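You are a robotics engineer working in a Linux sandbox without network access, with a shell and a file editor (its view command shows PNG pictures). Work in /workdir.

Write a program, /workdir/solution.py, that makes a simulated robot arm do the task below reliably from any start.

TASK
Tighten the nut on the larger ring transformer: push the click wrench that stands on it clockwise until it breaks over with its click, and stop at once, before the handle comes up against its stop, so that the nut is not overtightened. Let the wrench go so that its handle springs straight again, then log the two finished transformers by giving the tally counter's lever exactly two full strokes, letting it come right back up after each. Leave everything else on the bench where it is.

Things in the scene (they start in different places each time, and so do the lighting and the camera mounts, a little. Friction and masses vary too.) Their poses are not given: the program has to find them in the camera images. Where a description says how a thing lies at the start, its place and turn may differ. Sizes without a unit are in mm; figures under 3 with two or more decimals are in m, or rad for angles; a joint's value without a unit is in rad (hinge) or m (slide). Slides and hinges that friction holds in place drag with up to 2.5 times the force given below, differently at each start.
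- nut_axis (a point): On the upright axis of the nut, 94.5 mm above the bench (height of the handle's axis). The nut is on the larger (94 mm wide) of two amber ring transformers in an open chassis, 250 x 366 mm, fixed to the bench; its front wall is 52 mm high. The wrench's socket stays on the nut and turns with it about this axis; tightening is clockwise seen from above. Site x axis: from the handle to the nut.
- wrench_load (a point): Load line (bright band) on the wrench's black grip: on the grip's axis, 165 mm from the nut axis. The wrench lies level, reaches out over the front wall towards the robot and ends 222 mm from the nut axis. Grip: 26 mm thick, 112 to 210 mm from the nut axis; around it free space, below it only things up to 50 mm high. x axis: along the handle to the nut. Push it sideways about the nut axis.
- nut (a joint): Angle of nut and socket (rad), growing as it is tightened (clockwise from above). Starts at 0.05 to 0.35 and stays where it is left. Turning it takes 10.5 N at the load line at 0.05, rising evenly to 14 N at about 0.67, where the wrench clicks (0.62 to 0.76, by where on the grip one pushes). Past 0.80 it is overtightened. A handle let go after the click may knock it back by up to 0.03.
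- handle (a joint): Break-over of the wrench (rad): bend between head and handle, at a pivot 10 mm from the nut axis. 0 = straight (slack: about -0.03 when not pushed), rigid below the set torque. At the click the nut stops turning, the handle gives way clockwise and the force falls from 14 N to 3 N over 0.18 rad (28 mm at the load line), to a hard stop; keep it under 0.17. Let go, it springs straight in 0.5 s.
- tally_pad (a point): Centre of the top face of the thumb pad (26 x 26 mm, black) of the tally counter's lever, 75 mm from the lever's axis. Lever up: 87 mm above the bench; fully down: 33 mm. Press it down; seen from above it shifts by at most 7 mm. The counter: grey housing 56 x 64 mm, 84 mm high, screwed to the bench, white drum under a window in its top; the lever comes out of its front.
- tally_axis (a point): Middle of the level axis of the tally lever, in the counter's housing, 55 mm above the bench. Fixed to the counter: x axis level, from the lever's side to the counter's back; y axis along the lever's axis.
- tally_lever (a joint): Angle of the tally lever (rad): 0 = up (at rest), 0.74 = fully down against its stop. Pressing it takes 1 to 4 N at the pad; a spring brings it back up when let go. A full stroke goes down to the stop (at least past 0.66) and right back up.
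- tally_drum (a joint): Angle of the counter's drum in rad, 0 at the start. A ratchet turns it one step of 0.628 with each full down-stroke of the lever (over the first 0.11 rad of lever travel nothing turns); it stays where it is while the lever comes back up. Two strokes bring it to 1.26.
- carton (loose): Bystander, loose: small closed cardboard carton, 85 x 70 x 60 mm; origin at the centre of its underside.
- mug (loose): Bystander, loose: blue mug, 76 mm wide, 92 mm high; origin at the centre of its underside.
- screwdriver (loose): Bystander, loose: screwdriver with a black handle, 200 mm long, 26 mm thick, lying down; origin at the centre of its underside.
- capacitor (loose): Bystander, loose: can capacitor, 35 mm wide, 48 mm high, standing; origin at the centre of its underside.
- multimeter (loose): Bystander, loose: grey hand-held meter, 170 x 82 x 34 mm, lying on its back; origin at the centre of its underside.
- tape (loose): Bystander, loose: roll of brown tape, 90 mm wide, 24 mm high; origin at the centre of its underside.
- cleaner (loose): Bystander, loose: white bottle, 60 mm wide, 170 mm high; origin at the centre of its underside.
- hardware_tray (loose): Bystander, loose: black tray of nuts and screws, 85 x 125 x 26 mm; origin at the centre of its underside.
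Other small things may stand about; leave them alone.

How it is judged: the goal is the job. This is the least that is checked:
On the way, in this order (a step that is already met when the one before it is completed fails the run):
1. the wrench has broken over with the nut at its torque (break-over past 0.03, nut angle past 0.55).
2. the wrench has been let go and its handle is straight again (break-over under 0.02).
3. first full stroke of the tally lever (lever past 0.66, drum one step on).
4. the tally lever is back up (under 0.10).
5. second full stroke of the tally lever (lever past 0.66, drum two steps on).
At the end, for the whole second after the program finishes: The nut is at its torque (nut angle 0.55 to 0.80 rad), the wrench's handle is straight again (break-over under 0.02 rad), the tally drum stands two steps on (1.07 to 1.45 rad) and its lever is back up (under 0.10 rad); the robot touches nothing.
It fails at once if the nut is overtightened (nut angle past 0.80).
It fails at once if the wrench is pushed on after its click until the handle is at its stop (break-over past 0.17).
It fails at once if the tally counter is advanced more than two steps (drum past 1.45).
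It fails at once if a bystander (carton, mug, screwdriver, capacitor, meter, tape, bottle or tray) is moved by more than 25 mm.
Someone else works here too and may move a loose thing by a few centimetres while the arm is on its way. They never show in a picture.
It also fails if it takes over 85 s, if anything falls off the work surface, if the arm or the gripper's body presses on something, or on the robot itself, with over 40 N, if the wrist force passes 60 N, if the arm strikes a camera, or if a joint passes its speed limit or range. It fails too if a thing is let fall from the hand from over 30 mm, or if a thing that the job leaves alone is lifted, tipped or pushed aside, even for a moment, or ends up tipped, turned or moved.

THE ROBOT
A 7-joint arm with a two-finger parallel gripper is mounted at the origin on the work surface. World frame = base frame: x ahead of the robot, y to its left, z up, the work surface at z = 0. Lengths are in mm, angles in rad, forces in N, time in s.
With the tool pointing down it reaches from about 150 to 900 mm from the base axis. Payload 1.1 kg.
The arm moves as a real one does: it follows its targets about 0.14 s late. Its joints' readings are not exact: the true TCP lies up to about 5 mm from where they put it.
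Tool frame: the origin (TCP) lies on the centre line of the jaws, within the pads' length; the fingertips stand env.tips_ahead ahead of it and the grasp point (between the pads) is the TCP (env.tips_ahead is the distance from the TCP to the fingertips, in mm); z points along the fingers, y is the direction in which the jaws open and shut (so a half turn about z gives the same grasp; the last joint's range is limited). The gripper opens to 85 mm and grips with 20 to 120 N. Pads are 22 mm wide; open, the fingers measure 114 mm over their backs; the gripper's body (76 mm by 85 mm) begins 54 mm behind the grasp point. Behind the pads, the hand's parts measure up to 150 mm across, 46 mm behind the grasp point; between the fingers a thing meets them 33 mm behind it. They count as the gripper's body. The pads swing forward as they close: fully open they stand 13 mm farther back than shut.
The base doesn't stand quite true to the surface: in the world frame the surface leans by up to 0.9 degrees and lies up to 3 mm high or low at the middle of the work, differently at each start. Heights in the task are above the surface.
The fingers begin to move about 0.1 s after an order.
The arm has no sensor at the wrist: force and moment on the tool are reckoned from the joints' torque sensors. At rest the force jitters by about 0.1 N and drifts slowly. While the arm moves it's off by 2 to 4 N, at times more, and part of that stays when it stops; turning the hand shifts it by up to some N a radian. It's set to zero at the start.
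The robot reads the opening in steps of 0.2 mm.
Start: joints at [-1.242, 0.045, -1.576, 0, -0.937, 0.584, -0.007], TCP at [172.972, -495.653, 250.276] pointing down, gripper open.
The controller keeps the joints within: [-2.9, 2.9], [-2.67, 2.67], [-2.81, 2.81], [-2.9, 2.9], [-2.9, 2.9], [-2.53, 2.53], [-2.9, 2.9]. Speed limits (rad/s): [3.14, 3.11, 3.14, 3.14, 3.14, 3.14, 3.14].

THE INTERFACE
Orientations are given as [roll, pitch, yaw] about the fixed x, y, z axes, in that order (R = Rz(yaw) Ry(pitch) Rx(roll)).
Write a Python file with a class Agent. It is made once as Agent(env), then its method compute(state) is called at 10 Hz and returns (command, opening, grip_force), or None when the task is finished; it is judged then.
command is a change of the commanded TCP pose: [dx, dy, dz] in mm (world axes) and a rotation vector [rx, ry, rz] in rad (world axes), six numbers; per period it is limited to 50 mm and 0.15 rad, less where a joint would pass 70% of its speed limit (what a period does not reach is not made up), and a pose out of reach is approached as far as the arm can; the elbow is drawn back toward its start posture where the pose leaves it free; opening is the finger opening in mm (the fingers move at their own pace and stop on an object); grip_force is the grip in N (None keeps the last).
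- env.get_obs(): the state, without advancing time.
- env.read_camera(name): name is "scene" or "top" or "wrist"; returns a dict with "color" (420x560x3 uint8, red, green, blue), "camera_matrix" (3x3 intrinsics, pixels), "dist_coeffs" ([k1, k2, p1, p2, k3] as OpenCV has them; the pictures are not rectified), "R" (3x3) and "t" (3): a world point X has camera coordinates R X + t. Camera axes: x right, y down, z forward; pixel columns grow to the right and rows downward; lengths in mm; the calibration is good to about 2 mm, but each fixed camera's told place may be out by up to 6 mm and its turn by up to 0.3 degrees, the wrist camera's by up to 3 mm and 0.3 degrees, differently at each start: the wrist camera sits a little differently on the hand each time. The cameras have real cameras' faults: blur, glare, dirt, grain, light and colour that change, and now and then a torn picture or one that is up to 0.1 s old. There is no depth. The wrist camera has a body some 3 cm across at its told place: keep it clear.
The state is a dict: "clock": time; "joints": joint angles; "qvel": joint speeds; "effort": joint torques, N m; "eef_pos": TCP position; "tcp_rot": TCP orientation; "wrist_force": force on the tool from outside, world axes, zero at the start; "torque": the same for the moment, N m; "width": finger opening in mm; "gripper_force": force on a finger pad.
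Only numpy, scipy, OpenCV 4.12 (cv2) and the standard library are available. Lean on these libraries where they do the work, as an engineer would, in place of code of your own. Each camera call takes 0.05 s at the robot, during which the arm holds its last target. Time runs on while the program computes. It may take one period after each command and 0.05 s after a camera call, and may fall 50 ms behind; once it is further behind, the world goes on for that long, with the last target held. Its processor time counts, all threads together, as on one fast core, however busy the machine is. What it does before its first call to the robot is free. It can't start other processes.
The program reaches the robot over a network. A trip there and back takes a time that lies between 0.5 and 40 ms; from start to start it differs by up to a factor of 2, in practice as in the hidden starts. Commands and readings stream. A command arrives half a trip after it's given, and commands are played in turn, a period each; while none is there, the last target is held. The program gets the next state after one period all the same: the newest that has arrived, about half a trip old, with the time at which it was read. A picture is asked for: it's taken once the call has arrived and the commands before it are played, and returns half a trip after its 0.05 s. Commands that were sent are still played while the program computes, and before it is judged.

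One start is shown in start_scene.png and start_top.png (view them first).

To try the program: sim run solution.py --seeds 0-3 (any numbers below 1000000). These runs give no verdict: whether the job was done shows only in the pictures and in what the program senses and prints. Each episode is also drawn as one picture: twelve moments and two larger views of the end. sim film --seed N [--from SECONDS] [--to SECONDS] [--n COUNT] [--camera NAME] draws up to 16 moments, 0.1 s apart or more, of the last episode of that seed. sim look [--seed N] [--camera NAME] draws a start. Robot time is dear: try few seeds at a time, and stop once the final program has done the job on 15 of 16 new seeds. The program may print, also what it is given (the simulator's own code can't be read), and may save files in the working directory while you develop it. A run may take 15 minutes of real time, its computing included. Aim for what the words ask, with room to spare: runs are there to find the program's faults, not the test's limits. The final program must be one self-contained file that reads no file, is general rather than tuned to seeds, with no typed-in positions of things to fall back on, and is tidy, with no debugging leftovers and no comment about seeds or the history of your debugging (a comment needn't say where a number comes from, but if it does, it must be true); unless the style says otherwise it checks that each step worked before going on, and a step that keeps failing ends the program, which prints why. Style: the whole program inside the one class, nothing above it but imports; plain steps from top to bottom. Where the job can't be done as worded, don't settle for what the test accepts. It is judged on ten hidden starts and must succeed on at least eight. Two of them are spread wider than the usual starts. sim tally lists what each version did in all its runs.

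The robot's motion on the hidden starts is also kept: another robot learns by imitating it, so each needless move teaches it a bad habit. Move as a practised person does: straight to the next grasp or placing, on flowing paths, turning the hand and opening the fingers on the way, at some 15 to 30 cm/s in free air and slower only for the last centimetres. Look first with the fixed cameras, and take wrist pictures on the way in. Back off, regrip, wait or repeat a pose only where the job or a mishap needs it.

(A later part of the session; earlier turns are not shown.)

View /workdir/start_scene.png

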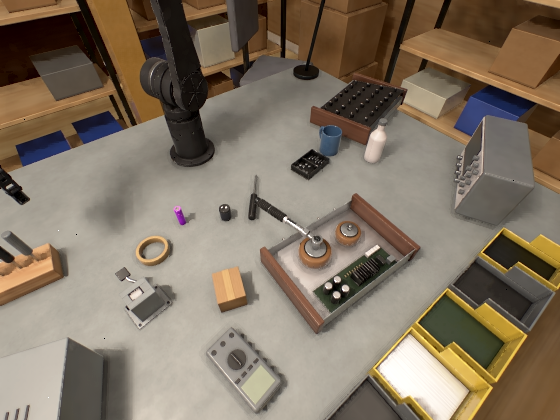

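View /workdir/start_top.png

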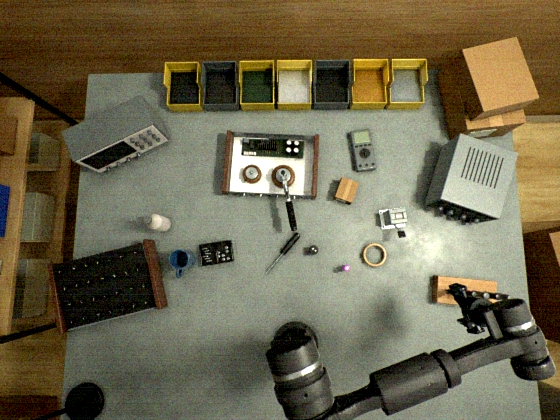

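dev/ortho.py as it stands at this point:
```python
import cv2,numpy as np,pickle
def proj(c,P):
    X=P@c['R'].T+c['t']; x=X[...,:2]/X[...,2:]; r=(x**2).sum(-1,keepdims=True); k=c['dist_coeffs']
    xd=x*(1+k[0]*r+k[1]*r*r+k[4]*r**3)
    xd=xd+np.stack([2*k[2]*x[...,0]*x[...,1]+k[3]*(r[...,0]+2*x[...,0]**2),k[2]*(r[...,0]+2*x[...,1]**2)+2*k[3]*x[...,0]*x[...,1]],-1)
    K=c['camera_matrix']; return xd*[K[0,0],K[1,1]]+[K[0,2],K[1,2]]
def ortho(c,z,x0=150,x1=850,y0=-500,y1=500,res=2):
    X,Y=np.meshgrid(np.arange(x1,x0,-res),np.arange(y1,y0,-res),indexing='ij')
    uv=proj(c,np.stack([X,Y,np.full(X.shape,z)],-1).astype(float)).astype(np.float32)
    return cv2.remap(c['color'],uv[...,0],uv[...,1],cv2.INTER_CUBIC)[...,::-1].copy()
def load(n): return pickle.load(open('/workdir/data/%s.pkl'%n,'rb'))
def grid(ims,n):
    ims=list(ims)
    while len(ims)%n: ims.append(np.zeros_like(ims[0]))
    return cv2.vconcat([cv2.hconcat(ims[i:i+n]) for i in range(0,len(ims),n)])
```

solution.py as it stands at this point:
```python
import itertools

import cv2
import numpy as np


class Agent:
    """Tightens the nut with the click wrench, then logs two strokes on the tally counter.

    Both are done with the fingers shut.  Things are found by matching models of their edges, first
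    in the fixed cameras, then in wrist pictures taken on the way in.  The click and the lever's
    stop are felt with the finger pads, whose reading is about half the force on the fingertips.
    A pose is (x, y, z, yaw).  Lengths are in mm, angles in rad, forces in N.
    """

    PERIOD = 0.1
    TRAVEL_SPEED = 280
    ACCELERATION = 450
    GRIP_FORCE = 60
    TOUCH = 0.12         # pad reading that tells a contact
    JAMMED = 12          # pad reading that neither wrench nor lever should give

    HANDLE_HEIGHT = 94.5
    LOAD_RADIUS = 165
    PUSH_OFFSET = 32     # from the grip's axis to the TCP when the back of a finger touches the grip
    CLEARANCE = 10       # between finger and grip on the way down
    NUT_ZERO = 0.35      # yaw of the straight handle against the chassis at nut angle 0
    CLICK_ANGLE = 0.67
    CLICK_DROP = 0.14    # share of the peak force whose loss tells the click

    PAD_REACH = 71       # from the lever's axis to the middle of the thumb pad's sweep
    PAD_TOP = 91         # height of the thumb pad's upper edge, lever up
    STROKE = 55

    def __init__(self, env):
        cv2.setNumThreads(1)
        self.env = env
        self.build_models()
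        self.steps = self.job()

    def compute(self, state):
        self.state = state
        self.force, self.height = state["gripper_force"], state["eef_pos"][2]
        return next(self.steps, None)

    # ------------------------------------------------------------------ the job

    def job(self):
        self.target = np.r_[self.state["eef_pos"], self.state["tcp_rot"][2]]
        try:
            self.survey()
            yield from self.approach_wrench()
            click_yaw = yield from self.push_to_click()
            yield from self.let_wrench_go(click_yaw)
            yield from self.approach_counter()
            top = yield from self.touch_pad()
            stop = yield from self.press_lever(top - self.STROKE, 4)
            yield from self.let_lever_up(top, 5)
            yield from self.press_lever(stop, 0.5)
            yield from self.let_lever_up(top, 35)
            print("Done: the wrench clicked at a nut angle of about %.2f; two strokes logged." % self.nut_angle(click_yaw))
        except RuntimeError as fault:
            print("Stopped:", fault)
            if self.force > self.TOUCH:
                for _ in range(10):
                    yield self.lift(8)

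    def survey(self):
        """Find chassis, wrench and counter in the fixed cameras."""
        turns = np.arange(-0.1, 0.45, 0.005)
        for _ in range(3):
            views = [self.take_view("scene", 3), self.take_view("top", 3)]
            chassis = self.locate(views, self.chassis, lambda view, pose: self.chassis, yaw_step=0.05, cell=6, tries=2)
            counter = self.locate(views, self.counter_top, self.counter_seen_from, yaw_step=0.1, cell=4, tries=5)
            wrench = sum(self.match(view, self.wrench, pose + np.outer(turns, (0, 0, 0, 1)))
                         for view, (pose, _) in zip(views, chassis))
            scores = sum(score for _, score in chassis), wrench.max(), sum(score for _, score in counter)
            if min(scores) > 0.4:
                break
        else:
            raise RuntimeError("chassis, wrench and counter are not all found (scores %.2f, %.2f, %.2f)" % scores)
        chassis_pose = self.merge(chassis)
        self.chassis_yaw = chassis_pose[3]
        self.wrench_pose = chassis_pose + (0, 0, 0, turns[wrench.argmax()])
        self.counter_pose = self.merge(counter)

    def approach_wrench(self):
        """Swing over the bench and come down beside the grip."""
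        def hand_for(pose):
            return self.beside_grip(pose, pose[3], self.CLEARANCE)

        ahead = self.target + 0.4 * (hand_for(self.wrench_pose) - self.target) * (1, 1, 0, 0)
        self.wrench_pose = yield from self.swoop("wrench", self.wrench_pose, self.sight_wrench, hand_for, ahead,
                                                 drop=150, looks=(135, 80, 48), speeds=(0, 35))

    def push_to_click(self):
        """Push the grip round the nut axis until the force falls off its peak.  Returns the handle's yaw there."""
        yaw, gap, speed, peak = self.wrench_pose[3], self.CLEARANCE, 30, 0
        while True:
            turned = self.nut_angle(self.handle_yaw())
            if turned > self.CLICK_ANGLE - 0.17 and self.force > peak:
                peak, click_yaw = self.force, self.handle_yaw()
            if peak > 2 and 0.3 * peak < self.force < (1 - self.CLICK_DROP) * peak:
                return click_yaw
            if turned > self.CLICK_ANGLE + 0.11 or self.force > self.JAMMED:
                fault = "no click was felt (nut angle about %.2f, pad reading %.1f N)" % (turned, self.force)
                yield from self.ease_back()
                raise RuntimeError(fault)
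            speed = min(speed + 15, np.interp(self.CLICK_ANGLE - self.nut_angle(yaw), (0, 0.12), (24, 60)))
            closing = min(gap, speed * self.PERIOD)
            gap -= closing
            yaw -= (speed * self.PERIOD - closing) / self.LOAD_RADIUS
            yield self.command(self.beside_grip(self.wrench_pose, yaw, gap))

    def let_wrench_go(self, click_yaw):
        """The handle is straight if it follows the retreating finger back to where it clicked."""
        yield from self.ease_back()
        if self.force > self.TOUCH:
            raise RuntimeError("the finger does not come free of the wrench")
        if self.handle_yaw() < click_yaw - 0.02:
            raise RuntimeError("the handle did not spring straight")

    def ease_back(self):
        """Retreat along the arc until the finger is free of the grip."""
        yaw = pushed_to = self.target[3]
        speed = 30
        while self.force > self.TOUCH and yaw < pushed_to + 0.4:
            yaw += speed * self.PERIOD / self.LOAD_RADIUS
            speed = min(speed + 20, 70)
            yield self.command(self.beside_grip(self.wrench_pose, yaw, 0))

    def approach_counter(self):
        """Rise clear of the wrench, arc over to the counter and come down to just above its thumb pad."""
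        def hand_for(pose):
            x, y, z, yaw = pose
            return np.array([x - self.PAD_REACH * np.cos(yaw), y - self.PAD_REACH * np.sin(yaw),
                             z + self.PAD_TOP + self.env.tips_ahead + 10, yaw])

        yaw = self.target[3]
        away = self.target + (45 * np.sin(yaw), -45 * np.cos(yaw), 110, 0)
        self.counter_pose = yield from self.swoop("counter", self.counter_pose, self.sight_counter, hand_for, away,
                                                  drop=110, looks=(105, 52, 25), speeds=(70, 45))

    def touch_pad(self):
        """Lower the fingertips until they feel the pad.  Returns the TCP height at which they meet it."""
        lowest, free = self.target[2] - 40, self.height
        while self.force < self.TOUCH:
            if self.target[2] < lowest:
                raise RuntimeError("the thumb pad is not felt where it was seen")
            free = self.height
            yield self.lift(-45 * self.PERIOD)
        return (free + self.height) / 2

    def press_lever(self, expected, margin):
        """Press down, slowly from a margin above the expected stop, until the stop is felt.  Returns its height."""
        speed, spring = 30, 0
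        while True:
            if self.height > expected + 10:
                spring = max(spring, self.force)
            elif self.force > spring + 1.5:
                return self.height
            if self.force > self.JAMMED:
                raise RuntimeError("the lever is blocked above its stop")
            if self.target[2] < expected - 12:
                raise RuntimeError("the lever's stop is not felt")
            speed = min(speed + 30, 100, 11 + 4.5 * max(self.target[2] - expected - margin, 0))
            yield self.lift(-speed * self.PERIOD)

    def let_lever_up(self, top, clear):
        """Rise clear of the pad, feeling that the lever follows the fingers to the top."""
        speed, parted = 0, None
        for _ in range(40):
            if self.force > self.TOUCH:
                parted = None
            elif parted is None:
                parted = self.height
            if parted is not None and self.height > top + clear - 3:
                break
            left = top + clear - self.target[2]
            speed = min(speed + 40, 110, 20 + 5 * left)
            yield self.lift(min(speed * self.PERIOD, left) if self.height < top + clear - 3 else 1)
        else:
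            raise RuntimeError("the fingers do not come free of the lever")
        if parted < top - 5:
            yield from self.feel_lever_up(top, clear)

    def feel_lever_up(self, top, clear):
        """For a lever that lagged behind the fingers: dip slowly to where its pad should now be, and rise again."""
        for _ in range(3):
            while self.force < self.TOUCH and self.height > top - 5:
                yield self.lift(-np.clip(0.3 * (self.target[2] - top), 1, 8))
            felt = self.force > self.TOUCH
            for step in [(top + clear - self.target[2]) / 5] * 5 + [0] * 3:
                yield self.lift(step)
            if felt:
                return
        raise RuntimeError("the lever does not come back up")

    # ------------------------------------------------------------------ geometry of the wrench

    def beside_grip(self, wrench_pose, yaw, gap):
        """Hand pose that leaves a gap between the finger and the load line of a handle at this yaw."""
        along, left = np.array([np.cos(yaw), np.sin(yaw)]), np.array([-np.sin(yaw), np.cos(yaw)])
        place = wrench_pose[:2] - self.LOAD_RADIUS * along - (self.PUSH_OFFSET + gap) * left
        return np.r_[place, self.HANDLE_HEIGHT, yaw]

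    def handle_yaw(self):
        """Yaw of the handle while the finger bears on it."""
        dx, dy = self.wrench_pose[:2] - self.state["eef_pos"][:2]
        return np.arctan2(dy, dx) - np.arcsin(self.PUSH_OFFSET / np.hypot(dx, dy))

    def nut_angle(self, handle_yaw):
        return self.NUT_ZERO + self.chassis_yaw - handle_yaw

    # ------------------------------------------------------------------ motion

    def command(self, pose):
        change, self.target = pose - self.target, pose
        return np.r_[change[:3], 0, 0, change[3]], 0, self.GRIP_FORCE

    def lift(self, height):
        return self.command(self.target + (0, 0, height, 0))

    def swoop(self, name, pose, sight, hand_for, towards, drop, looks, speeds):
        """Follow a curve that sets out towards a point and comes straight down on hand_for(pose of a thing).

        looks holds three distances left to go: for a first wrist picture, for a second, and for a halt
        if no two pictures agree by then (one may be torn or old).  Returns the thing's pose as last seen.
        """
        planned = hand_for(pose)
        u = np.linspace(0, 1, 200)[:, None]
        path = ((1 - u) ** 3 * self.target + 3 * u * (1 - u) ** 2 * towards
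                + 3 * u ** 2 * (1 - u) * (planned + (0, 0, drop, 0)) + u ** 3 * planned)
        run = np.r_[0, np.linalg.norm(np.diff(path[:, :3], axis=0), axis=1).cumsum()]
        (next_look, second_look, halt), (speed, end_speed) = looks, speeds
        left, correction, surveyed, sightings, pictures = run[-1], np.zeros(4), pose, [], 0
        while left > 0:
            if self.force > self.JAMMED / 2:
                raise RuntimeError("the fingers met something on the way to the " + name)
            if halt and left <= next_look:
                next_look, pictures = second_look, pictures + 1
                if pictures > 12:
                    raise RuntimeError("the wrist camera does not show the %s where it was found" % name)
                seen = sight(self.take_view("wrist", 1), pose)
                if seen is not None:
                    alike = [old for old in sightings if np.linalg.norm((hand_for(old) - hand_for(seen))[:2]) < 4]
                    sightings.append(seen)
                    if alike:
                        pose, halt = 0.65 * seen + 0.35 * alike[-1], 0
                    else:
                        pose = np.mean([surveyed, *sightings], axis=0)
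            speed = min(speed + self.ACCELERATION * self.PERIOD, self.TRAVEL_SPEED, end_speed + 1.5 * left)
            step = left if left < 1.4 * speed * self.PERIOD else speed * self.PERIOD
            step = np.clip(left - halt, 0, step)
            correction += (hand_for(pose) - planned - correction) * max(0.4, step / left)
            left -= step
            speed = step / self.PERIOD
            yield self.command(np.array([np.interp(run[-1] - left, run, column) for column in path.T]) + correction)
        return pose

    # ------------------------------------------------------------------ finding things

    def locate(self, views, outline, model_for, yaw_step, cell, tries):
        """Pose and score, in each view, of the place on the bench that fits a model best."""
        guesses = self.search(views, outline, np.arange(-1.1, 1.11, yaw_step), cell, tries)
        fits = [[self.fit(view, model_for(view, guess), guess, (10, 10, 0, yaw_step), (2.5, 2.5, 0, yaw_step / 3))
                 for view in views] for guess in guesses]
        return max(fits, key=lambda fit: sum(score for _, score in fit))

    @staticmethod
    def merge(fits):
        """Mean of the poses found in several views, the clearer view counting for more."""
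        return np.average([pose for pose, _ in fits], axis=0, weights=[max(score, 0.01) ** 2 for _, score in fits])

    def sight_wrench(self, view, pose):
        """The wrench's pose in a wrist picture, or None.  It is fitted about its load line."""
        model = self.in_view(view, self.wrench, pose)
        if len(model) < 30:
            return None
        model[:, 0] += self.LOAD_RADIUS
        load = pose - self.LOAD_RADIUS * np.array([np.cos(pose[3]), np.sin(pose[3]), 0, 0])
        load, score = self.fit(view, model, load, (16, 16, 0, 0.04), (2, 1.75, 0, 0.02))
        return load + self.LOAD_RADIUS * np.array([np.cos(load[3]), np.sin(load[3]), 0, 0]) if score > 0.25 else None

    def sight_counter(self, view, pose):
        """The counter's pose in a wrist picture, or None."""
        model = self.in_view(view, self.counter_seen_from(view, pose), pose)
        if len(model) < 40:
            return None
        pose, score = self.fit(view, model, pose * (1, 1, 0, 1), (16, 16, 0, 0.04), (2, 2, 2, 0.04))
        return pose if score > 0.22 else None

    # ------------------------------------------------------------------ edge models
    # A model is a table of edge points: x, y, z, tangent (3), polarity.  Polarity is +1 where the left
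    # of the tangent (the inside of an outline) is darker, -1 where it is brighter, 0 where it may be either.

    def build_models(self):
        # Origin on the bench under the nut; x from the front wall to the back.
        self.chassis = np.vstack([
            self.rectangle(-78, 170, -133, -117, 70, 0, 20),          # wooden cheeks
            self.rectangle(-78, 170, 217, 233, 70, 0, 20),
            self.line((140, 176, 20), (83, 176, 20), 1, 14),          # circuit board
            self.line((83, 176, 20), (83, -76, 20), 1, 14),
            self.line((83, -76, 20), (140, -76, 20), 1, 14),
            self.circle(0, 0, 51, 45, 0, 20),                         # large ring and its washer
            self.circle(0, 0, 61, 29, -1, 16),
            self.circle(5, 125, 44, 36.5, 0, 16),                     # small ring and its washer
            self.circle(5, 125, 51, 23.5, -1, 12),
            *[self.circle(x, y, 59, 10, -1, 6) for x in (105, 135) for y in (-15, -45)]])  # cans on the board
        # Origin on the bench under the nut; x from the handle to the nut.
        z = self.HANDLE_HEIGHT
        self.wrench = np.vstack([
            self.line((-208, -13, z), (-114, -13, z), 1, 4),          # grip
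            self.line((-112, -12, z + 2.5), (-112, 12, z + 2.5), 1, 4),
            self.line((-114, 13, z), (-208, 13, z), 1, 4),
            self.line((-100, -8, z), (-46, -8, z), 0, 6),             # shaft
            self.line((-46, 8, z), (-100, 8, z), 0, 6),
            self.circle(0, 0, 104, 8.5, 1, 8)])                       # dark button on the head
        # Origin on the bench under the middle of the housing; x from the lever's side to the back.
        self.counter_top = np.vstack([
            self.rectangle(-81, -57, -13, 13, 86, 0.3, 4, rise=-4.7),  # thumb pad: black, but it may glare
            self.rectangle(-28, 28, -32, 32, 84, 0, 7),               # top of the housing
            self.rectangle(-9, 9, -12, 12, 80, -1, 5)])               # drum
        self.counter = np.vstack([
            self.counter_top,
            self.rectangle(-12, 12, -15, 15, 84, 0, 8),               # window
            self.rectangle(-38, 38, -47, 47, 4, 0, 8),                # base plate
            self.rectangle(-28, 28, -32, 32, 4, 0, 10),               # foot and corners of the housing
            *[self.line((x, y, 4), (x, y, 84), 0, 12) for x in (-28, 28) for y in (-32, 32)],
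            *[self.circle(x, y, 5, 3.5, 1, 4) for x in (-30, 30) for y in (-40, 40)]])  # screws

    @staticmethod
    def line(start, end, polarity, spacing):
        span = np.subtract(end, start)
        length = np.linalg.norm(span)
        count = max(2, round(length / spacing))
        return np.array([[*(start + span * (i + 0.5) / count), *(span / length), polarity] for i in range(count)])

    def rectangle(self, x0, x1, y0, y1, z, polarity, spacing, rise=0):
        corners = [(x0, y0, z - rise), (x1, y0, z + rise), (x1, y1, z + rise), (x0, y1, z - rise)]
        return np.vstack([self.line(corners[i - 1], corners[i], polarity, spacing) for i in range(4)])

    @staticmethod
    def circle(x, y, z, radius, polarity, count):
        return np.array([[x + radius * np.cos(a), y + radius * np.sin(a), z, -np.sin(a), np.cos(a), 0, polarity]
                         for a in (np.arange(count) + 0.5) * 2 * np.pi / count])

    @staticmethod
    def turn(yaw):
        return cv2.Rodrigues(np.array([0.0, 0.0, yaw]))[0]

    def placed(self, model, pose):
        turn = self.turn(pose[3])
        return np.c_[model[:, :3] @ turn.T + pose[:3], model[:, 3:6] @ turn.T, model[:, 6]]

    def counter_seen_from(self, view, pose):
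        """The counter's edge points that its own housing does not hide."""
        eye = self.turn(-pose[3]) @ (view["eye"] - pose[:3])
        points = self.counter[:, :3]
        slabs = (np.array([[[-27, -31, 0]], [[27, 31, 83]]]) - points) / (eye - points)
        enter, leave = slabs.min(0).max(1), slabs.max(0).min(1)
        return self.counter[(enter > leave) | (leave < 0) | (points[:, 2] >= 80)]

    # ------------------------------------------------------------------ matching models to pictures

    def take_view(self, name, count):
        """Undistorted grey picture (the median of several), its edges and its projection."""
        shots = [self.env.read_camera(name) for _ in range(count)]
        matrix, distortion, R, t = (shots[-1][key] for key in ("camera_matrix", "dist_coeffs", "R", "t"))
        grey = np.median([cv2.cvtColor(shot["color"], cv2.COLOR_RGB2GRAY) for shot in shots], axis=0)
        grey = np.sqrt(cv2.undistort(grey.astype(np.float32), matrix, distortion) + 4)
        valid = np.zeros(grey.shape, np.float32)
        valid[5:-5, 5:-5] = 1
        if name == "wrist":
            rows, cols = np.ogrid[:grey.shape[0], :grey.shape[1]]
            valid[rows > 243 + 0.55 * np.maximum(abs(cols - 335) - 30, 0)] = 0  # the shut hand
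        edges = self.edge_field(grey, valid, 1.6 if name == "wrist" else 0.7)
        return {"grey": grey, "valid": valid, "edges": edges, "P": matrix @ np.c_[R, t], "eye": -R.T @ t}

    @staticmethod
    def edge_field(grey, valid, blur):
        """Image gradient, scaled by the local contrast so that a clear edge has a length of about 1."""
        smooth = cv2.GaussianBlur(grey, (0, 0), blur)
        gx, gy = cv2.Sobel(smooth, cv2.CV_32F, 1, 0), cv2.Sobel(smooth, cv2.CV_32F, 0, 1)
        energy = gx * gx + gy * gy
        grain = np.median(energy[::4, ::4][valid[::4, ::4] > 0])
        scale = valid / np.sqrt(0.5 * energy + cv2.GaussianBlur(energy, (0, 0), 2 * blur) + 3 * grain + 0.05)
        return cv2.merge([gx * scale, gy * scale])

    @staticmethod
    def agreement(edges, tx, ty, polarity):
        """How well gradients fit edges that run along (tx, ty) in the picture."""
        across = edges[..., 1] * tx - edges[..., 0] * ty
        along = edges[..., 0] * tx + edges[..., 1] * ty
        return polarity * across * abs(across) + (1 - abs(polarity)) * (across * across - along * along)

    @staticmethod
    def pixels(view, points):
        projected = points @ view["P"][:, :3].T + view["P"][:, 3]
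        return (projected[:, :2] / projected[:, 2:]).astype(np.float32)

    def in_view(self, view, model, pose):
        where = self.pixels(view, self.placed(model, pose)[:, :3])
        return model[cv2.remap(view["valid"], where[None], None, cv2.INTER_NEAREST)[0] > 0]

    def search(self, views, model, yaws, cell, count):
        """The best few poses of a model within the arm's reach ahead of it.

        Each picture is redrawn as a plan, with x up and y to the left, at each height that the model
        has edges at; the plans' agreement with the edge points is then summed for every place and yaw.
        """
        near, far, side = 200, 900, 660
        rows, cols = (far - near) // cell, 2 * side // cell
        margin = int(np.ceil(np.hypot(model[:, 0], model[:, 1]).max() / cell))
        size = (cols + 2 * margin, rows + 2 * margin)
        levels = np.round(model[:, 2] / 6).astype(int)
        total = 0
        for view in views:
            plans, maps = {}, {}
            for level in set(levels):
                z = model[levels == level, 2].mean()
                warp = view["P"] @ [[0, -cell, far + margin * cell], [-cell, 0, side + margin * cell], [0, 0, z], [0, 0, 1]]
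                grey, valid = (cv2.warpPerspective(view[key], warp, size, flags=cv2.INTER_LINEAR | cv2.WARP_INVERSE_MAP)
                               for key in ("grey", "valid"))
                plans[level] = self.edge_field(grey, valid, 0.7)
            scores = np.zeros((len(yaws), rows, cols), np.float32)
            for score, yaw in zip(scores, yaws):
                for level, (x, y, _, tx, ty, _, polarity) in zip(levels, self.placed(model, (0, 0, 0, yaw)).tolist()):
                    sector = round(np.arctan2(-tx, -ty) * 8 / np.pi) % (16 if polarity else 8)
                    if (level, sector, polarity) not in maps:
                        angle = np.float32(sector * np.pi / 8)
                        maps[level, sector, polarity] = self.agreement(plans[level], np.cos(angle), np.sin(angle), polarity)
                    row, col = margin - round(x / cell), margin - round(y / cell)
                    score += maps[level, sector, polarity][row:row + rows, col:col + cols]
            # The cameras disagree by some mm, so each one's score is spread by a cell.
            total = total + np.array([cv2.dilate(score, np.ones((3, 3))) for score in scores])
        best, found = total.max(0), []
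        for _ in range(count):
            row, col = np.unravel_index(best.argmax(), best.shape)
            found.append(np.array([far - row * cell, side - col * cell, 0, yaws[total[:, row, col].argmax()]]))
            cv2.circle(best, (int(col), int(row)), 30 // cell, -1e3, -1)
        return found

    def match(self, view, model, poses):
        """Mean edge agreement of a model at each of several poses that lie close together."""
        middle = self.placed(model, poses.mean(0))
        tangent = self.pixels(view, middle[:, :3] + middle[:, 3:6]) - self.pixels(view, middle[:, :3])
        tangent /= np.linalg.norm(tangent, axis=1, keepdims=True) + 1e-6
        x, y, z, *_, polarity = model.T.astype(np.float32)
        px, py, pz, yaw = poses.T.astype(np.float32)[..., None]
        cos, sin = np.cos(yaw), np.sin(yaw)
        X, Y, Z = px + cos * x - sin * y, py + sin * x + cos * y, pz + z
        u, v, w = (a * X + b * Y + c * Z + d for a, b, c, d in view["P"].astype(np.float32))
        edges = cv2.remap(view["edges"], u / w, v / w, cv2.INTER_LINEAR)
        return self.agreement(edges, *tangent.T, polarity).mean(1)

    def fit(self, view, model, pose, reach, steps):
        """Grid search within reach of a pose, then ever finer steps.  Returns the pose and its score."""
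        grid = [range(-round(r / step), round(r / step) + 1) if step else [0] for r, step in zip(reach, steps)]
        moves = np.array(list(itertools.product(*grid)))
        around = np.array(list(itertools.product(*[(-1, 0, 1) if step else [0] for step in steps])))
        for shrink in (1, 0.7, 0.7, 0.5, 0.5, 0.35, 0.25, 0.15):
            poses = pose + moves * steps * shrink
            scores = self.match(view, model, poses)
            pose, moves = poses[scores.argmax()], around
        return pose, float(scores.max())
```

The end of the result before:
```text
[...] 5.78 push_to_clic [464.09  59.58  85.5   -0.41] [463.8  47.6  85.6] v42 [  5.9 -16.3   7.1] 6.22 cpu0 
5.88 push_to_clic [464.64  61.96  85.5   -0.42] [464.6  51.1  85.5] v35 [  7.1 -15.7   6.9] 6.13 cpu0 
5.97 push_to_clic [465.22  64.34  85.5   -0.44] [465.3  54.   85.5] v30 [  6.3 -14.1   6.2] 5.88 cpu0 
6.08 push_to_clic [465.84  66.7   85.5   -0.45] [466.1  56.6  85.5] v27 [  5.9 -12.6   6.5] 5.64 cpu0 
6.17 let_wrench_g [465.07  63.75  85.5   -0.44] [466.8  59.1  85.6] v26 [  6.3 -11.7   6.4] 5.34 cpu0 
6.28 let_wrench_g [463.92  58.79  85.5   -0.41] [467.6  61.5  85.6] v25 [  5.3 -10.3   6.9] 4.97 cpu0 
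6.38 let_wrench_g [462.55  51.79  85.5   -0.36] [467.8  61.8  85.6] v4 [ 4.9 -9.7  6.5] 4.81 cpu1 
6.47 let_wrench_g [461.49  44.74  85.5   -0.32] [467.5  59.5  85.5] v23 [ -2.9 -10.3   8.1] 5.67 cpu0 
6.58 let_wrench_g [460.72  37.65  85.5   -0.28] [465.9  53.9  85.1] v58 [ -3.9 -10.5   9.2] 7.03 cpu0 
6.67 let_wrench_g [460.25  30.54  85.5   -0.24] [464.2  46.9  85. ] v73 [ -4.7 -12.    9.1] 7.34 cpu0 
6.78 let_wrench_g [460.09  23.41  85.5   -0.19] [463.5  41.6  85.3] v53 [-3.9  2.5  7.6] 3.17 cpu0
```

```bash
cd /workdir; python3 - <<'E'
s=open('solution.py').read()
def rep(a,b):
    global s
    assert s.count(a)==1,a
    s=s.replace(a,b)
rep("    LOAD_RADIUS = 165\n","    PUSH_HEIGHT = 97.5   # of the TCP: the grip then bears on the flat part of the finger's back\n    LOAD_RADIUS = 165\n")
rep("np.r_[place, self.HANDLE_HEIGHT, yaw]","np.r_[place, self.PUSH_HEIGHT, yaw]")
rep("""            self.line((-100, -8, z), (-46, -8, z), 0, 6),             # shaft
""","""            self.line((-163, -6, z + 12), (-163, 6, z + 12), -1, 3),  # bright band
            self.line((-167, 6, z + 12), (-167, -6, z + 12), -1, 3),
            self.line((-212, 10.5, z), (-220, 10.5, z), 1, 3),        # end cap
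            self.line((-222, 9, z), (-222, -9, z), 1, 3),
            self.line((-220, -10.5, z), (-212, -10.5, z), 1, 3),
            self.line((-100, -8, z), (-46, -8, z), 0, 6),             # shaft
""")
rep("""            print("Done: the wrench clicked at a nut angle of about %.2f; two strokes logged." % self.nut_angle(click_yaw))
""","""            print("Two full strokes logged.")
""")
rep('''        yield from self.ease_back()
        if self.force > self.TOUCH:
            raise RuntimeError("the finger does not come free of the wrench")
''','''        break_over = click_yaw - (yield from self.ease_back())
        if self.force > self.TOUCH:
            raise RuntimeError("the finger does not come free of the wrench")
''')
rep('''            raise RuntimeError("the handle did not spring straight")
''','''            raise RuntimeError("the handle did not spring straight")
        print("Click at a nut angle of about %.2f, break-over about %.2f." % (self.nut_angle(click_yaw), break_over))
''')
rep('''free of the grip."""
        yaw = pushed_to = self.target[3]
        speed = 30
        while self.force > self.TOUCH and yaw < pushed_to + 0.4:
''','''free of the grip.  Returns the handle's farthest yaw."""
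        yaw, farthest, speed = self.target[3], self.handle_yaw(), 30
        while self.force > self.TOUCH and yaw < farthest + 0.35:
            farthest = min(farthest, self.handle_yaw())
''')
rep('''            yield self.command(self.beside_grip(self.wrench_pose, yaw, 0))
''','''            yield self.command(self.beside_grip(self.wrench_pose, yaw, 0))
        return farthest
''')
open('solution.py','w').write(s)
E
sim run solution.py --seeds 100-107
```

```text
seed 100: ran (16.09 s, 0.25 s of it while the program computed)
  peaks (forces smoothed over 0.04 s; joint_speed as a share of its limit): {'wrist_N': 20.74, 'joint_speed': 0.23}
  printed:
    Click at a nut angle of about 0.63, break-over about 0.08.
    Two full strokes logged.
seed 101: ran (17.45 s, 0.47 s of it while the program computed)
  peaks (forces smoothed over 0.04 s; joint_speed as a share of its limit): {'wrist_N': 17.1, 'joint_speed': 0.35}
  printed:
    Click at a nut angle of about 0.65, break-over about 0.08.
    Two full strokes logged.
seed 102: ran (16.42 s, 0.52 s of it while the program computed)
  peaks (forces smoothed over 0.04 s; joint_speed as a share of its limit): {'wrist_N': 18.25, 'joint_speed': 0.23}
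  printed:
    Click at a nut angle of about 0.64, break-over about 0.06.
    Two full strokes logged.
seed 103: ran (16.82 s, 0.51 s of it while the program computed)
  peaks (forces smoothed over 0.04 s; joint_speed as a share of its limit): {'wrist_N': 20.79, 'joint_speed': 0.24}
  printed:
    Click at a nut angle of about 0.66, break-over about 0.08.
    Two full strokes logged.
seed 104: ran (16.04 s, 0.68 s of it while the program computed)
  peaks (forces smoothed over 0.04 s; joint_speed as a share of its limit): {'wrist_N': 21.77, 'joint_speed': 0.31}
  printed:
    Click at a nut angle of about 0.65, break-over about 0.06.
    Two full strokes logged.
seed 105: ran (15.92 s, 0.36 s of it while the program computed)
  peaks (forces smoothed over 0.04 s; joint_speed as a share of its limit): {'wrist_N': 21.65, 'joint_speed': 0.29}
  printed:
    Click at a nut angle of about 0.65, break-over about 0.06.
    Two full strokes logged.
seed 106: ran (16.01 s, 0.57 s of it while the program computed)
  peaks (forces smoothed over 0.04 s; joint_speed as a share of its limit): {'wrist_N': 20.66, 'joint_speed': 0.22}
  printed:
    Click at a nut angle of about 0.65, break-over about 0.06.
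    Two full strokes logged.
seed 107: ran (15.04 s, 0.53 s of it while the program computed)
  peaks (forces smoothed over 0.04 s; joint_speed as a share of its limit): {'wrist_N': 17.91, 'joint_speed': 0.24}
  printed:
    Click at a nut angle of about 0.65, break-over about 0.06.
    Two full strokes logged.
seed 100 drawn, picture: /workdir/pics/film_51_100.png
seed 101 drawn, picture: /workdir/pics/film_51_101.png
seed 102 drawn, picture: /workdir/pics/film_51_102.png
seed 103 drawn, picture: /workdir/pics/film_51_103.png
seed 104 drawn, picture: /workdir/pics/film_51_104.png
seed 105 drawn, picture: /workdir/pics/film_51_105.png
seed 106 drawn, picture: /workdir/pics/film_51_106.png
seed 107 drawn, picture: /workdir/pics/film_51_107.png
8 run
```

```bash
cd /workdir; sim run solution.py --seeds 108-115 | grep -v -E "printed|drawn"; cd dev; python3 -c "
from ortho import *
import glob
for k in range(2):
  ims=[]
  for s in range(100+8*k,108+8*k):
    im=cv2.imread(glob.glob('../pics/film_*_%d.png'%s)[0])[675:]; ims.append(cv2.resize(im,None,fx=.8,fy=.8,interpolation=cv2.INTER_AREA)); cv2.putText(ims[-1],str(s),(5,50),0,1,(0,255,255),2)
  cv2.imwrite('/tmp/e%d.png'%k,grid(ims,2))
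"; sim tally
```

View /tmp/e0.png

View /tmp/e1.png

```text
seed 108: ran (16.31 s, 0.47 s of it while the program computed)
  peaks (forces smoothed over 0.04 s; joint_speed as a share of its limit): {'wrist_N': 19.88, 'joint_speed': 0.24}
    Click at a nut angle of about 0.66, break-over about 0.06.
    Two full strokes logged.
seed 109: ran (17.38 s, 0.46 s of it while the program computed)
  peaks (forces smoothed over 0.04 s; joint_speed as a share of its limit): {'wrist_N': 17.62, 'joint_speed': 0.25}
    Click at a nut angle of about 0.67, break-over about 0.07.
    Two full strokes logged.
seed 110: ran (16.21 s, 0.49 s of it while the program computed)
  peaks (forces smoothed over 0.04 s; joint_speed as a share of its limit): {'wrist_N': 18.56, 'joint_speed': 0.23}
    Click at a nut angle of about 0.62, break-over about 0.08.
    Two full strokes logged.
seed 111: ran (15.35 s, 0.58 s of it while the program computed)
  peaks (forces smoothed over 0.04 s; joint_speed as a share of its limit): {'wrist_N': 20.9, 'joint_speed': 0.23}
    Click at a nut angle of about 0.65, break-over about 0.06.
    Two full strokes logged.
seed 112: ran (15.37 s, 0.42 s of it while the program computed)
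  peaks (forces smoothed over 0.04 s; joint_speed as a share of its limit): {'wrist_N': 19.73, 'joint_speed': 0.22}
    Click at a nut angle of about 0.63, break-over about 0.09.
    Two full strokes logged.
seed 113: ran (16.12 s, 0.47 s of it while the program computed)
  peaks (forces smoothed over 0.04 s; joint_speed as a share of its limit): {'wrist_N': 18.92, 'joint_speed': 0.22}
    Click at a nut angle of about 0.65, break-over about 0.06.
    Two full strokes logged.
seed 114: ran (16.37 s, 0.48 s of it while the program computed)
  peaks (forces smoothed over 0.04 s; joint_speed as a share of its limit): {'wrist_N': 17.45, 'joint_speed': 0.31}
    Click at a nut angle of about 0.65, break-over about 0.08.
    Two full strokes logged.
seed 115: ran (15.15 s, 0.32 s of it while the program computed)
  peaks (forces smoothed over 0.04 s; joint_speed as a share of its limit): {'wrist_N': 19.03, 'joint_speed': 0.23}
    Click at a nut angle of about 0.65, break-over about 0.06.
    Two full strokes logged.
8 run
version 1, dev/snap.py: 2 runs, on seeds 0-1; peak wrist force 0 N, highest fall 0 mm, largest shift of a thing to be left alone 0 mm
version 2, dev/snap.py: 30 runs, on seeds 2-31; peak wrist force 0 N, highest fall 0 mm, largest shift of a thing to be left alone 0 mm
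version 3, dev/explore.py: 1 runs, on seeds 4; peak wrist force 22 N, highest fall 0 mm, largest shift of a thing to be left alone 0 mm
version 4, dev/logged.py: 3 runs, on seeds 0-2; peak wrist force 22 N, highest fall 0 mm, largest shift of a thing to be left alone 0 mm
version 5, dev/logged.py: 5 runs, on seeds 3,11,20,27,30; peak wrist force 25 N, highest fall 0 mm, largest shift of a thing to be left alone 0 mm
version 6, dev/logged.py: 1 runs, on seeds 5; peak wrist force 19 N, highest fall 0 mm, largest shift of a thing to be left alone 0 mm
version 7, dev/logged.py: 1 runs, on seeds 6; peak wrist force 18 N, highest fall 0 mm, largest shift of a thing to be left alone 0 mm
version 8, solution.py: 16 runs, on seeds 100-115; peak wrist force 22 N, highest fall 0 mm, largest shift of a thing to be left alone 0 mm
The program as it stands hasn't run.
```

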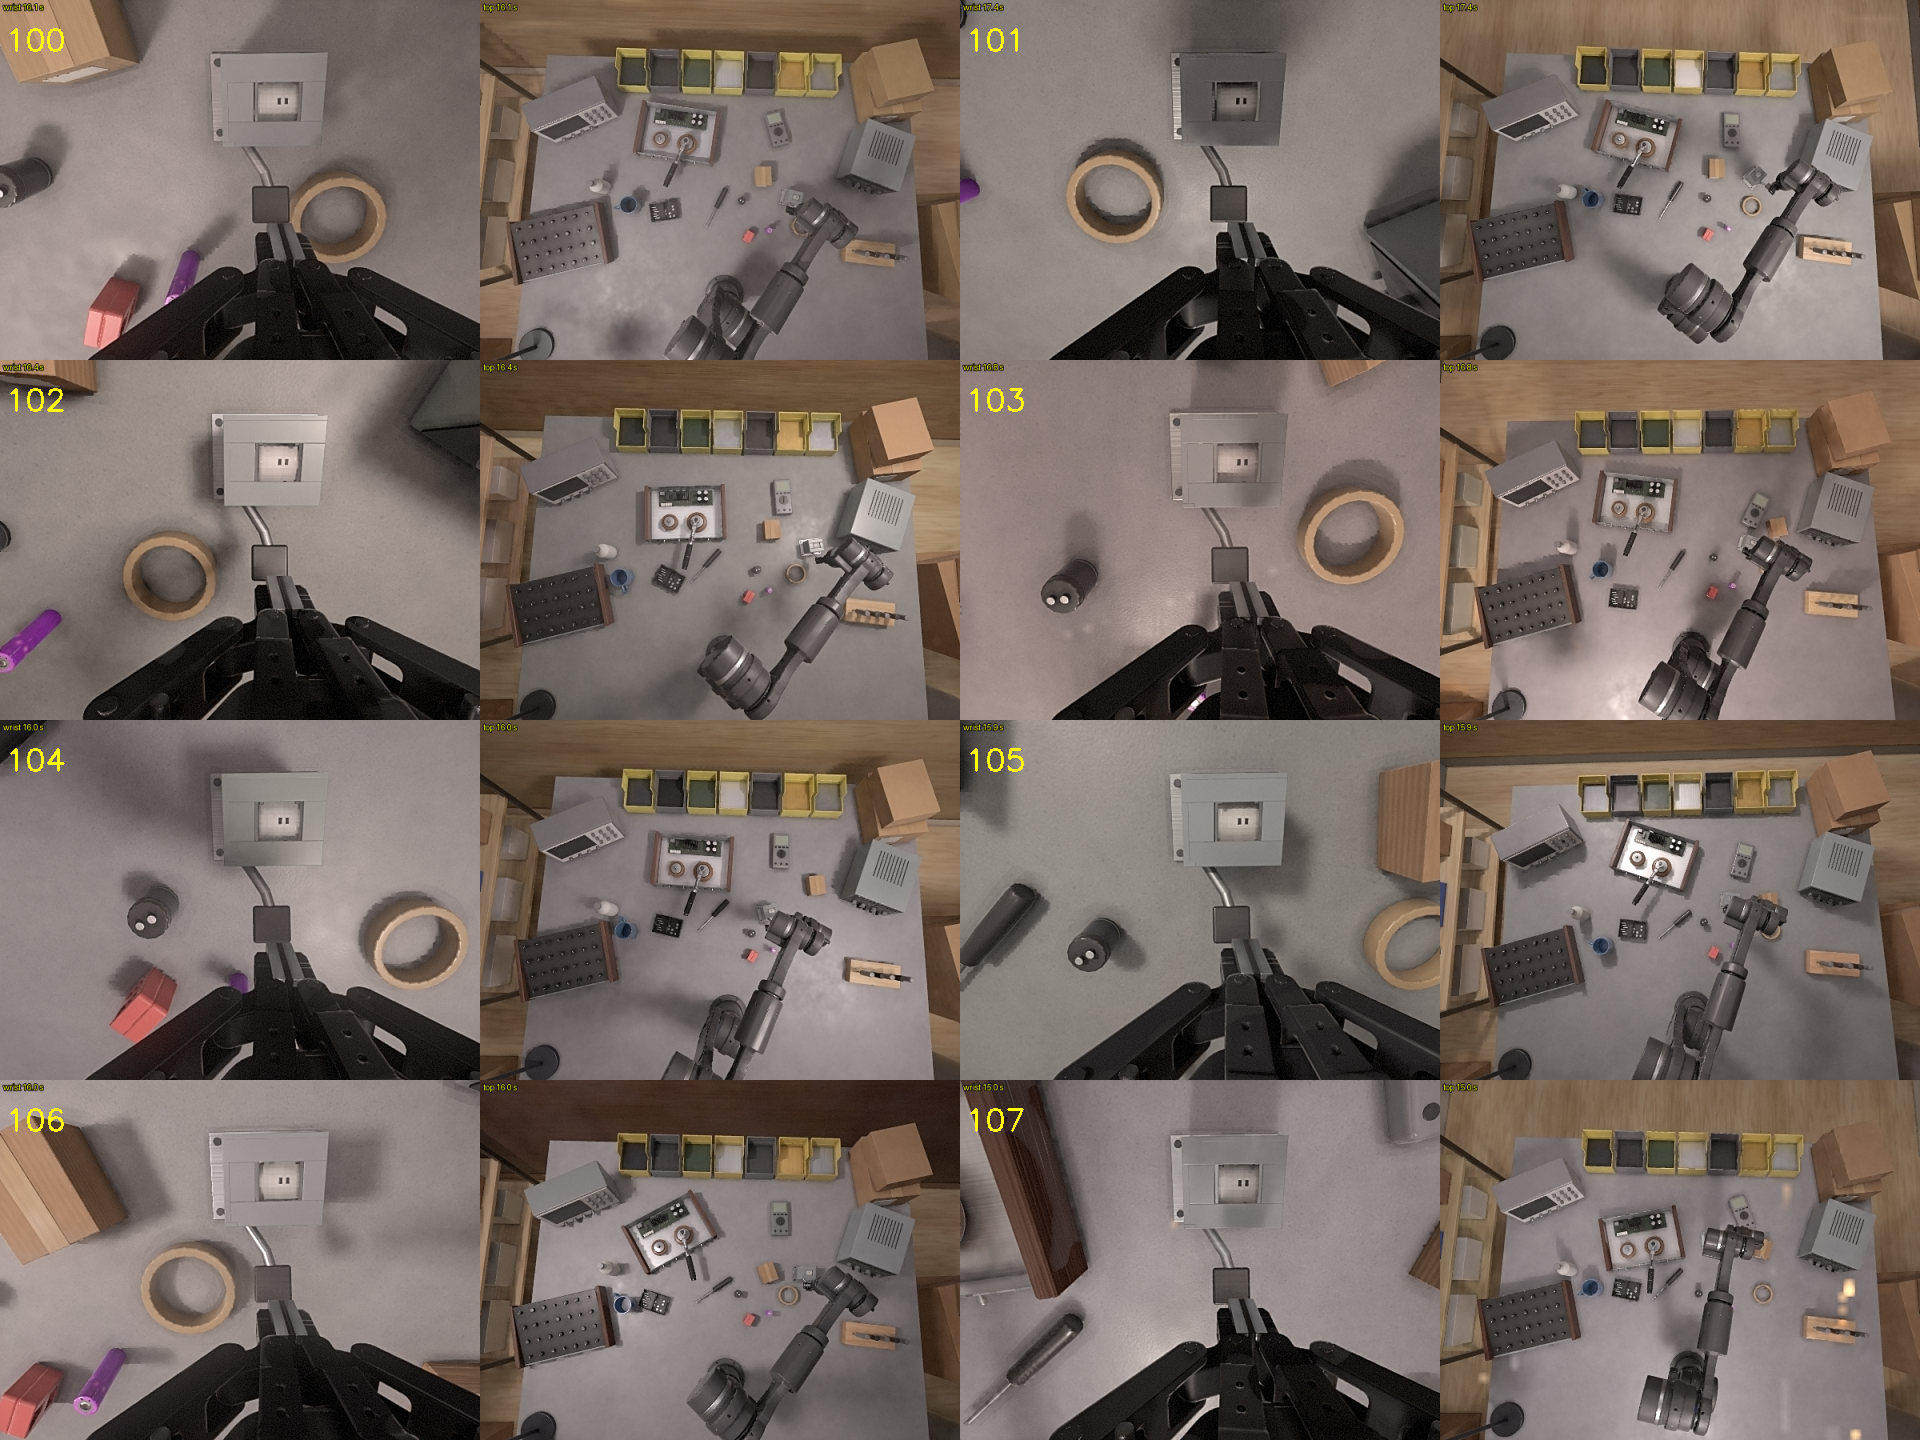

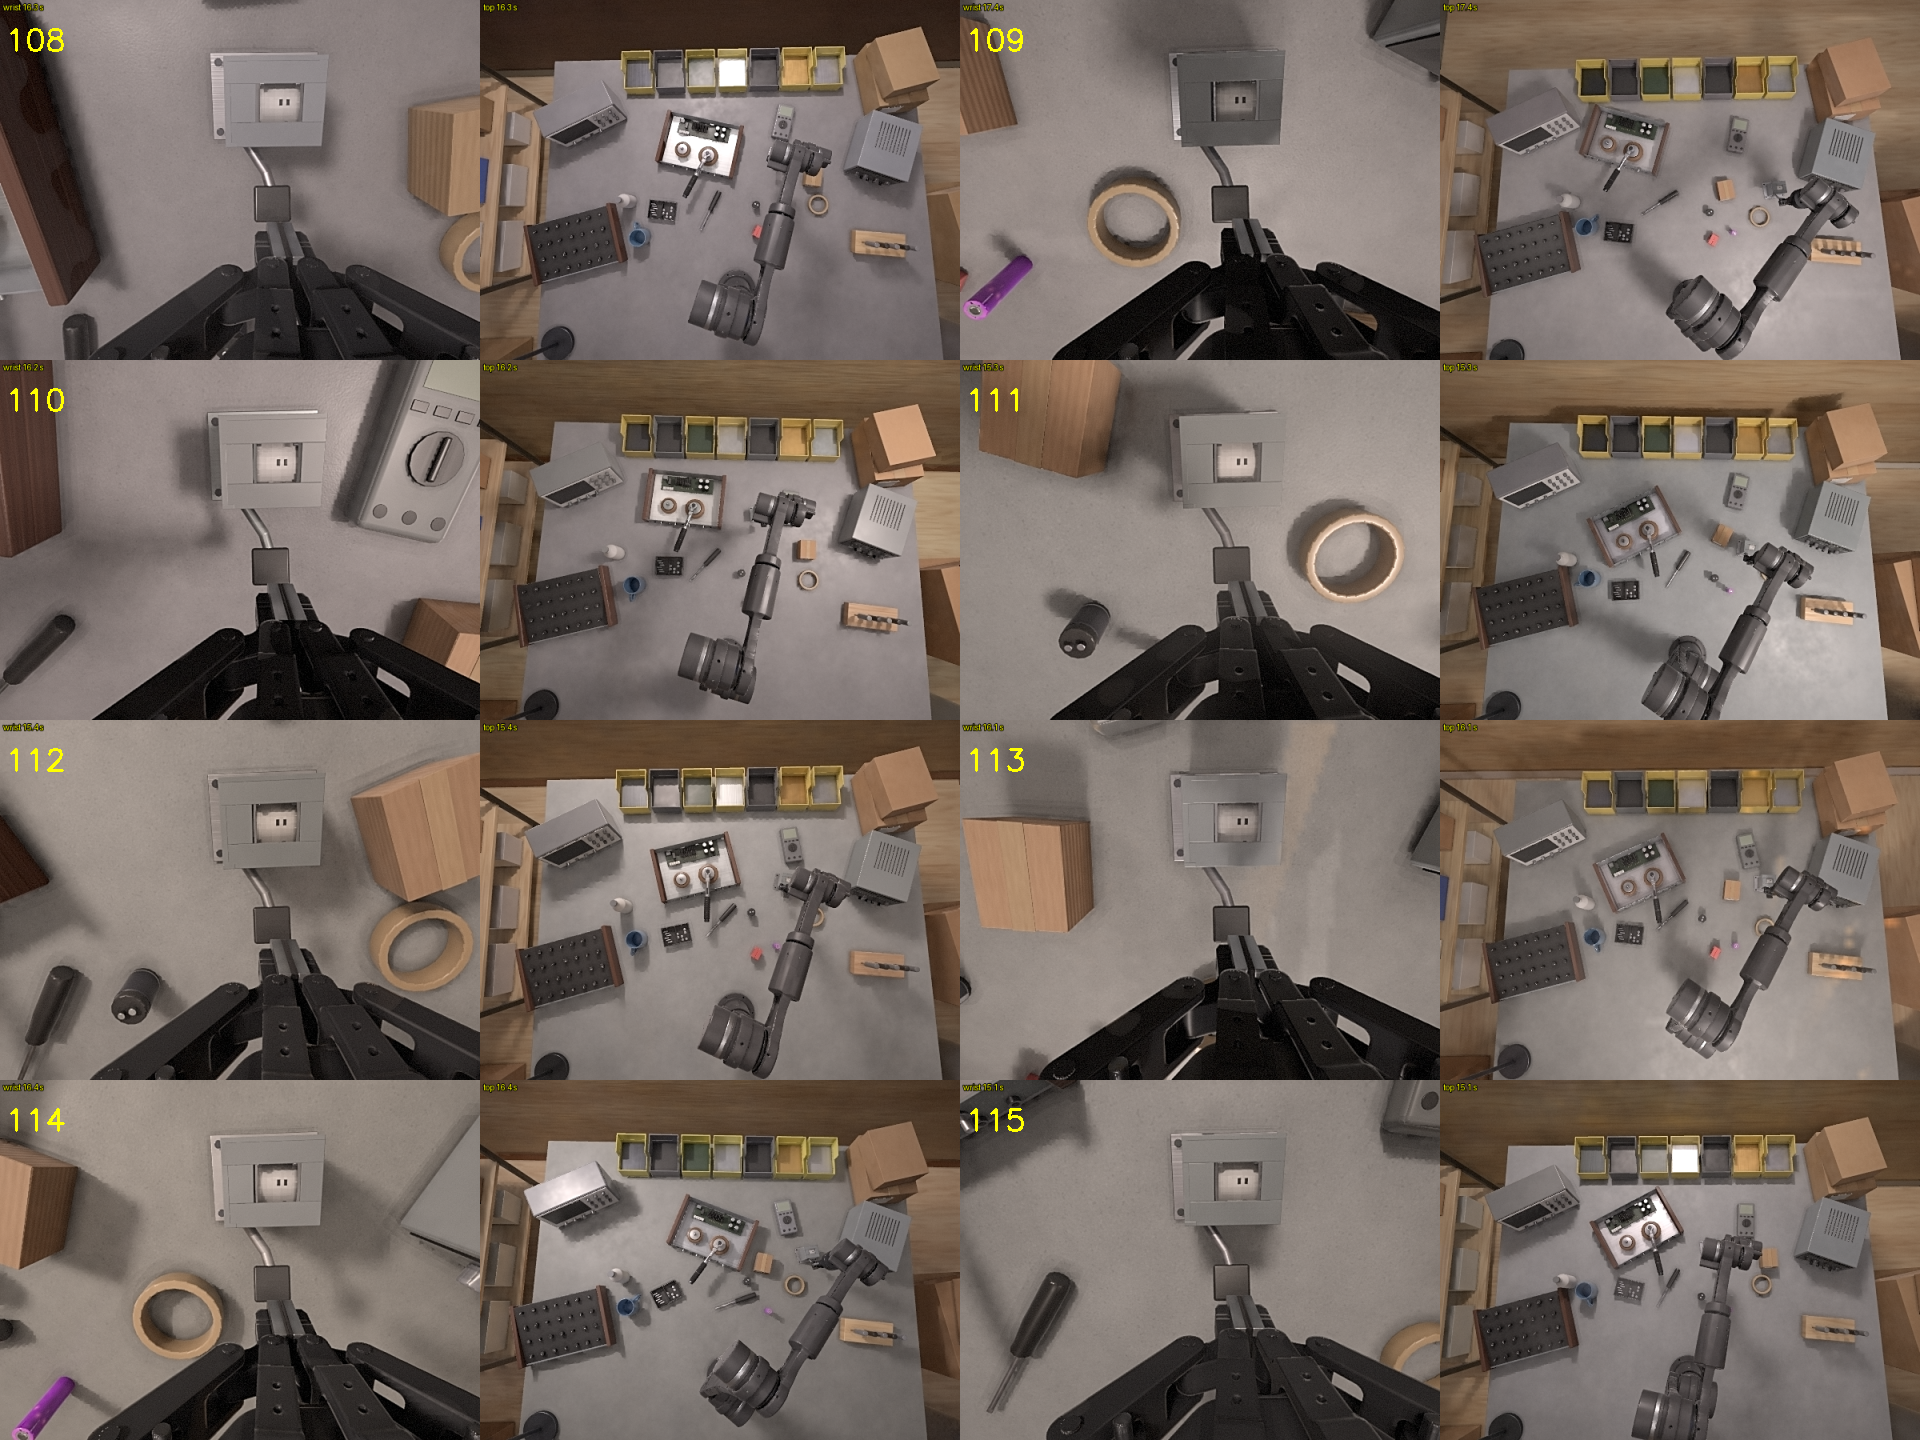

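```bash
cd /workdir; sim tally | tail -3; ls -l --time-style=full-iso solution.py pics/film_51_100.png; grep -n -i -E "seed|debug|open\(|print" solution.py; python3 -m pyflakes solution.py 2>&1 | head -3
```

```text
version 6, dev/logged.py: 1 runs, on seeds 5; peak wrist force 19 N, highest fall 0 mm, largest shift of a thing to be left alone 0 mm
version 7, dev/logged.py: 1 runs, on seeds 6; peak wrist force 18 N, highest fall 0 mm, largest shift of a thing to be left alone 0 mm
version 8, solution.py as it stands: 16 runs, on seeds 100-115; peak wrist force 22 N, highest fall 0 mm, largest shift of a thing to be left alone 0 mm
-rw-r--r-- 1 agent agent 1841716 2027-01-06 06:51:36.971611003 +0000 pics/film_51_100.png
-rw-r--r-- 1 agent agent   26119 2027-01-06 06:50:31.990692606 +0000 solution.py
62:            print("Two full strokes logged.")
64:            print("Stopped:", fault)
123:        print("Click at a nut angle of about %.2f, break-over about %.2f." % (self.nut_angle(click_yaw), break_over))
```

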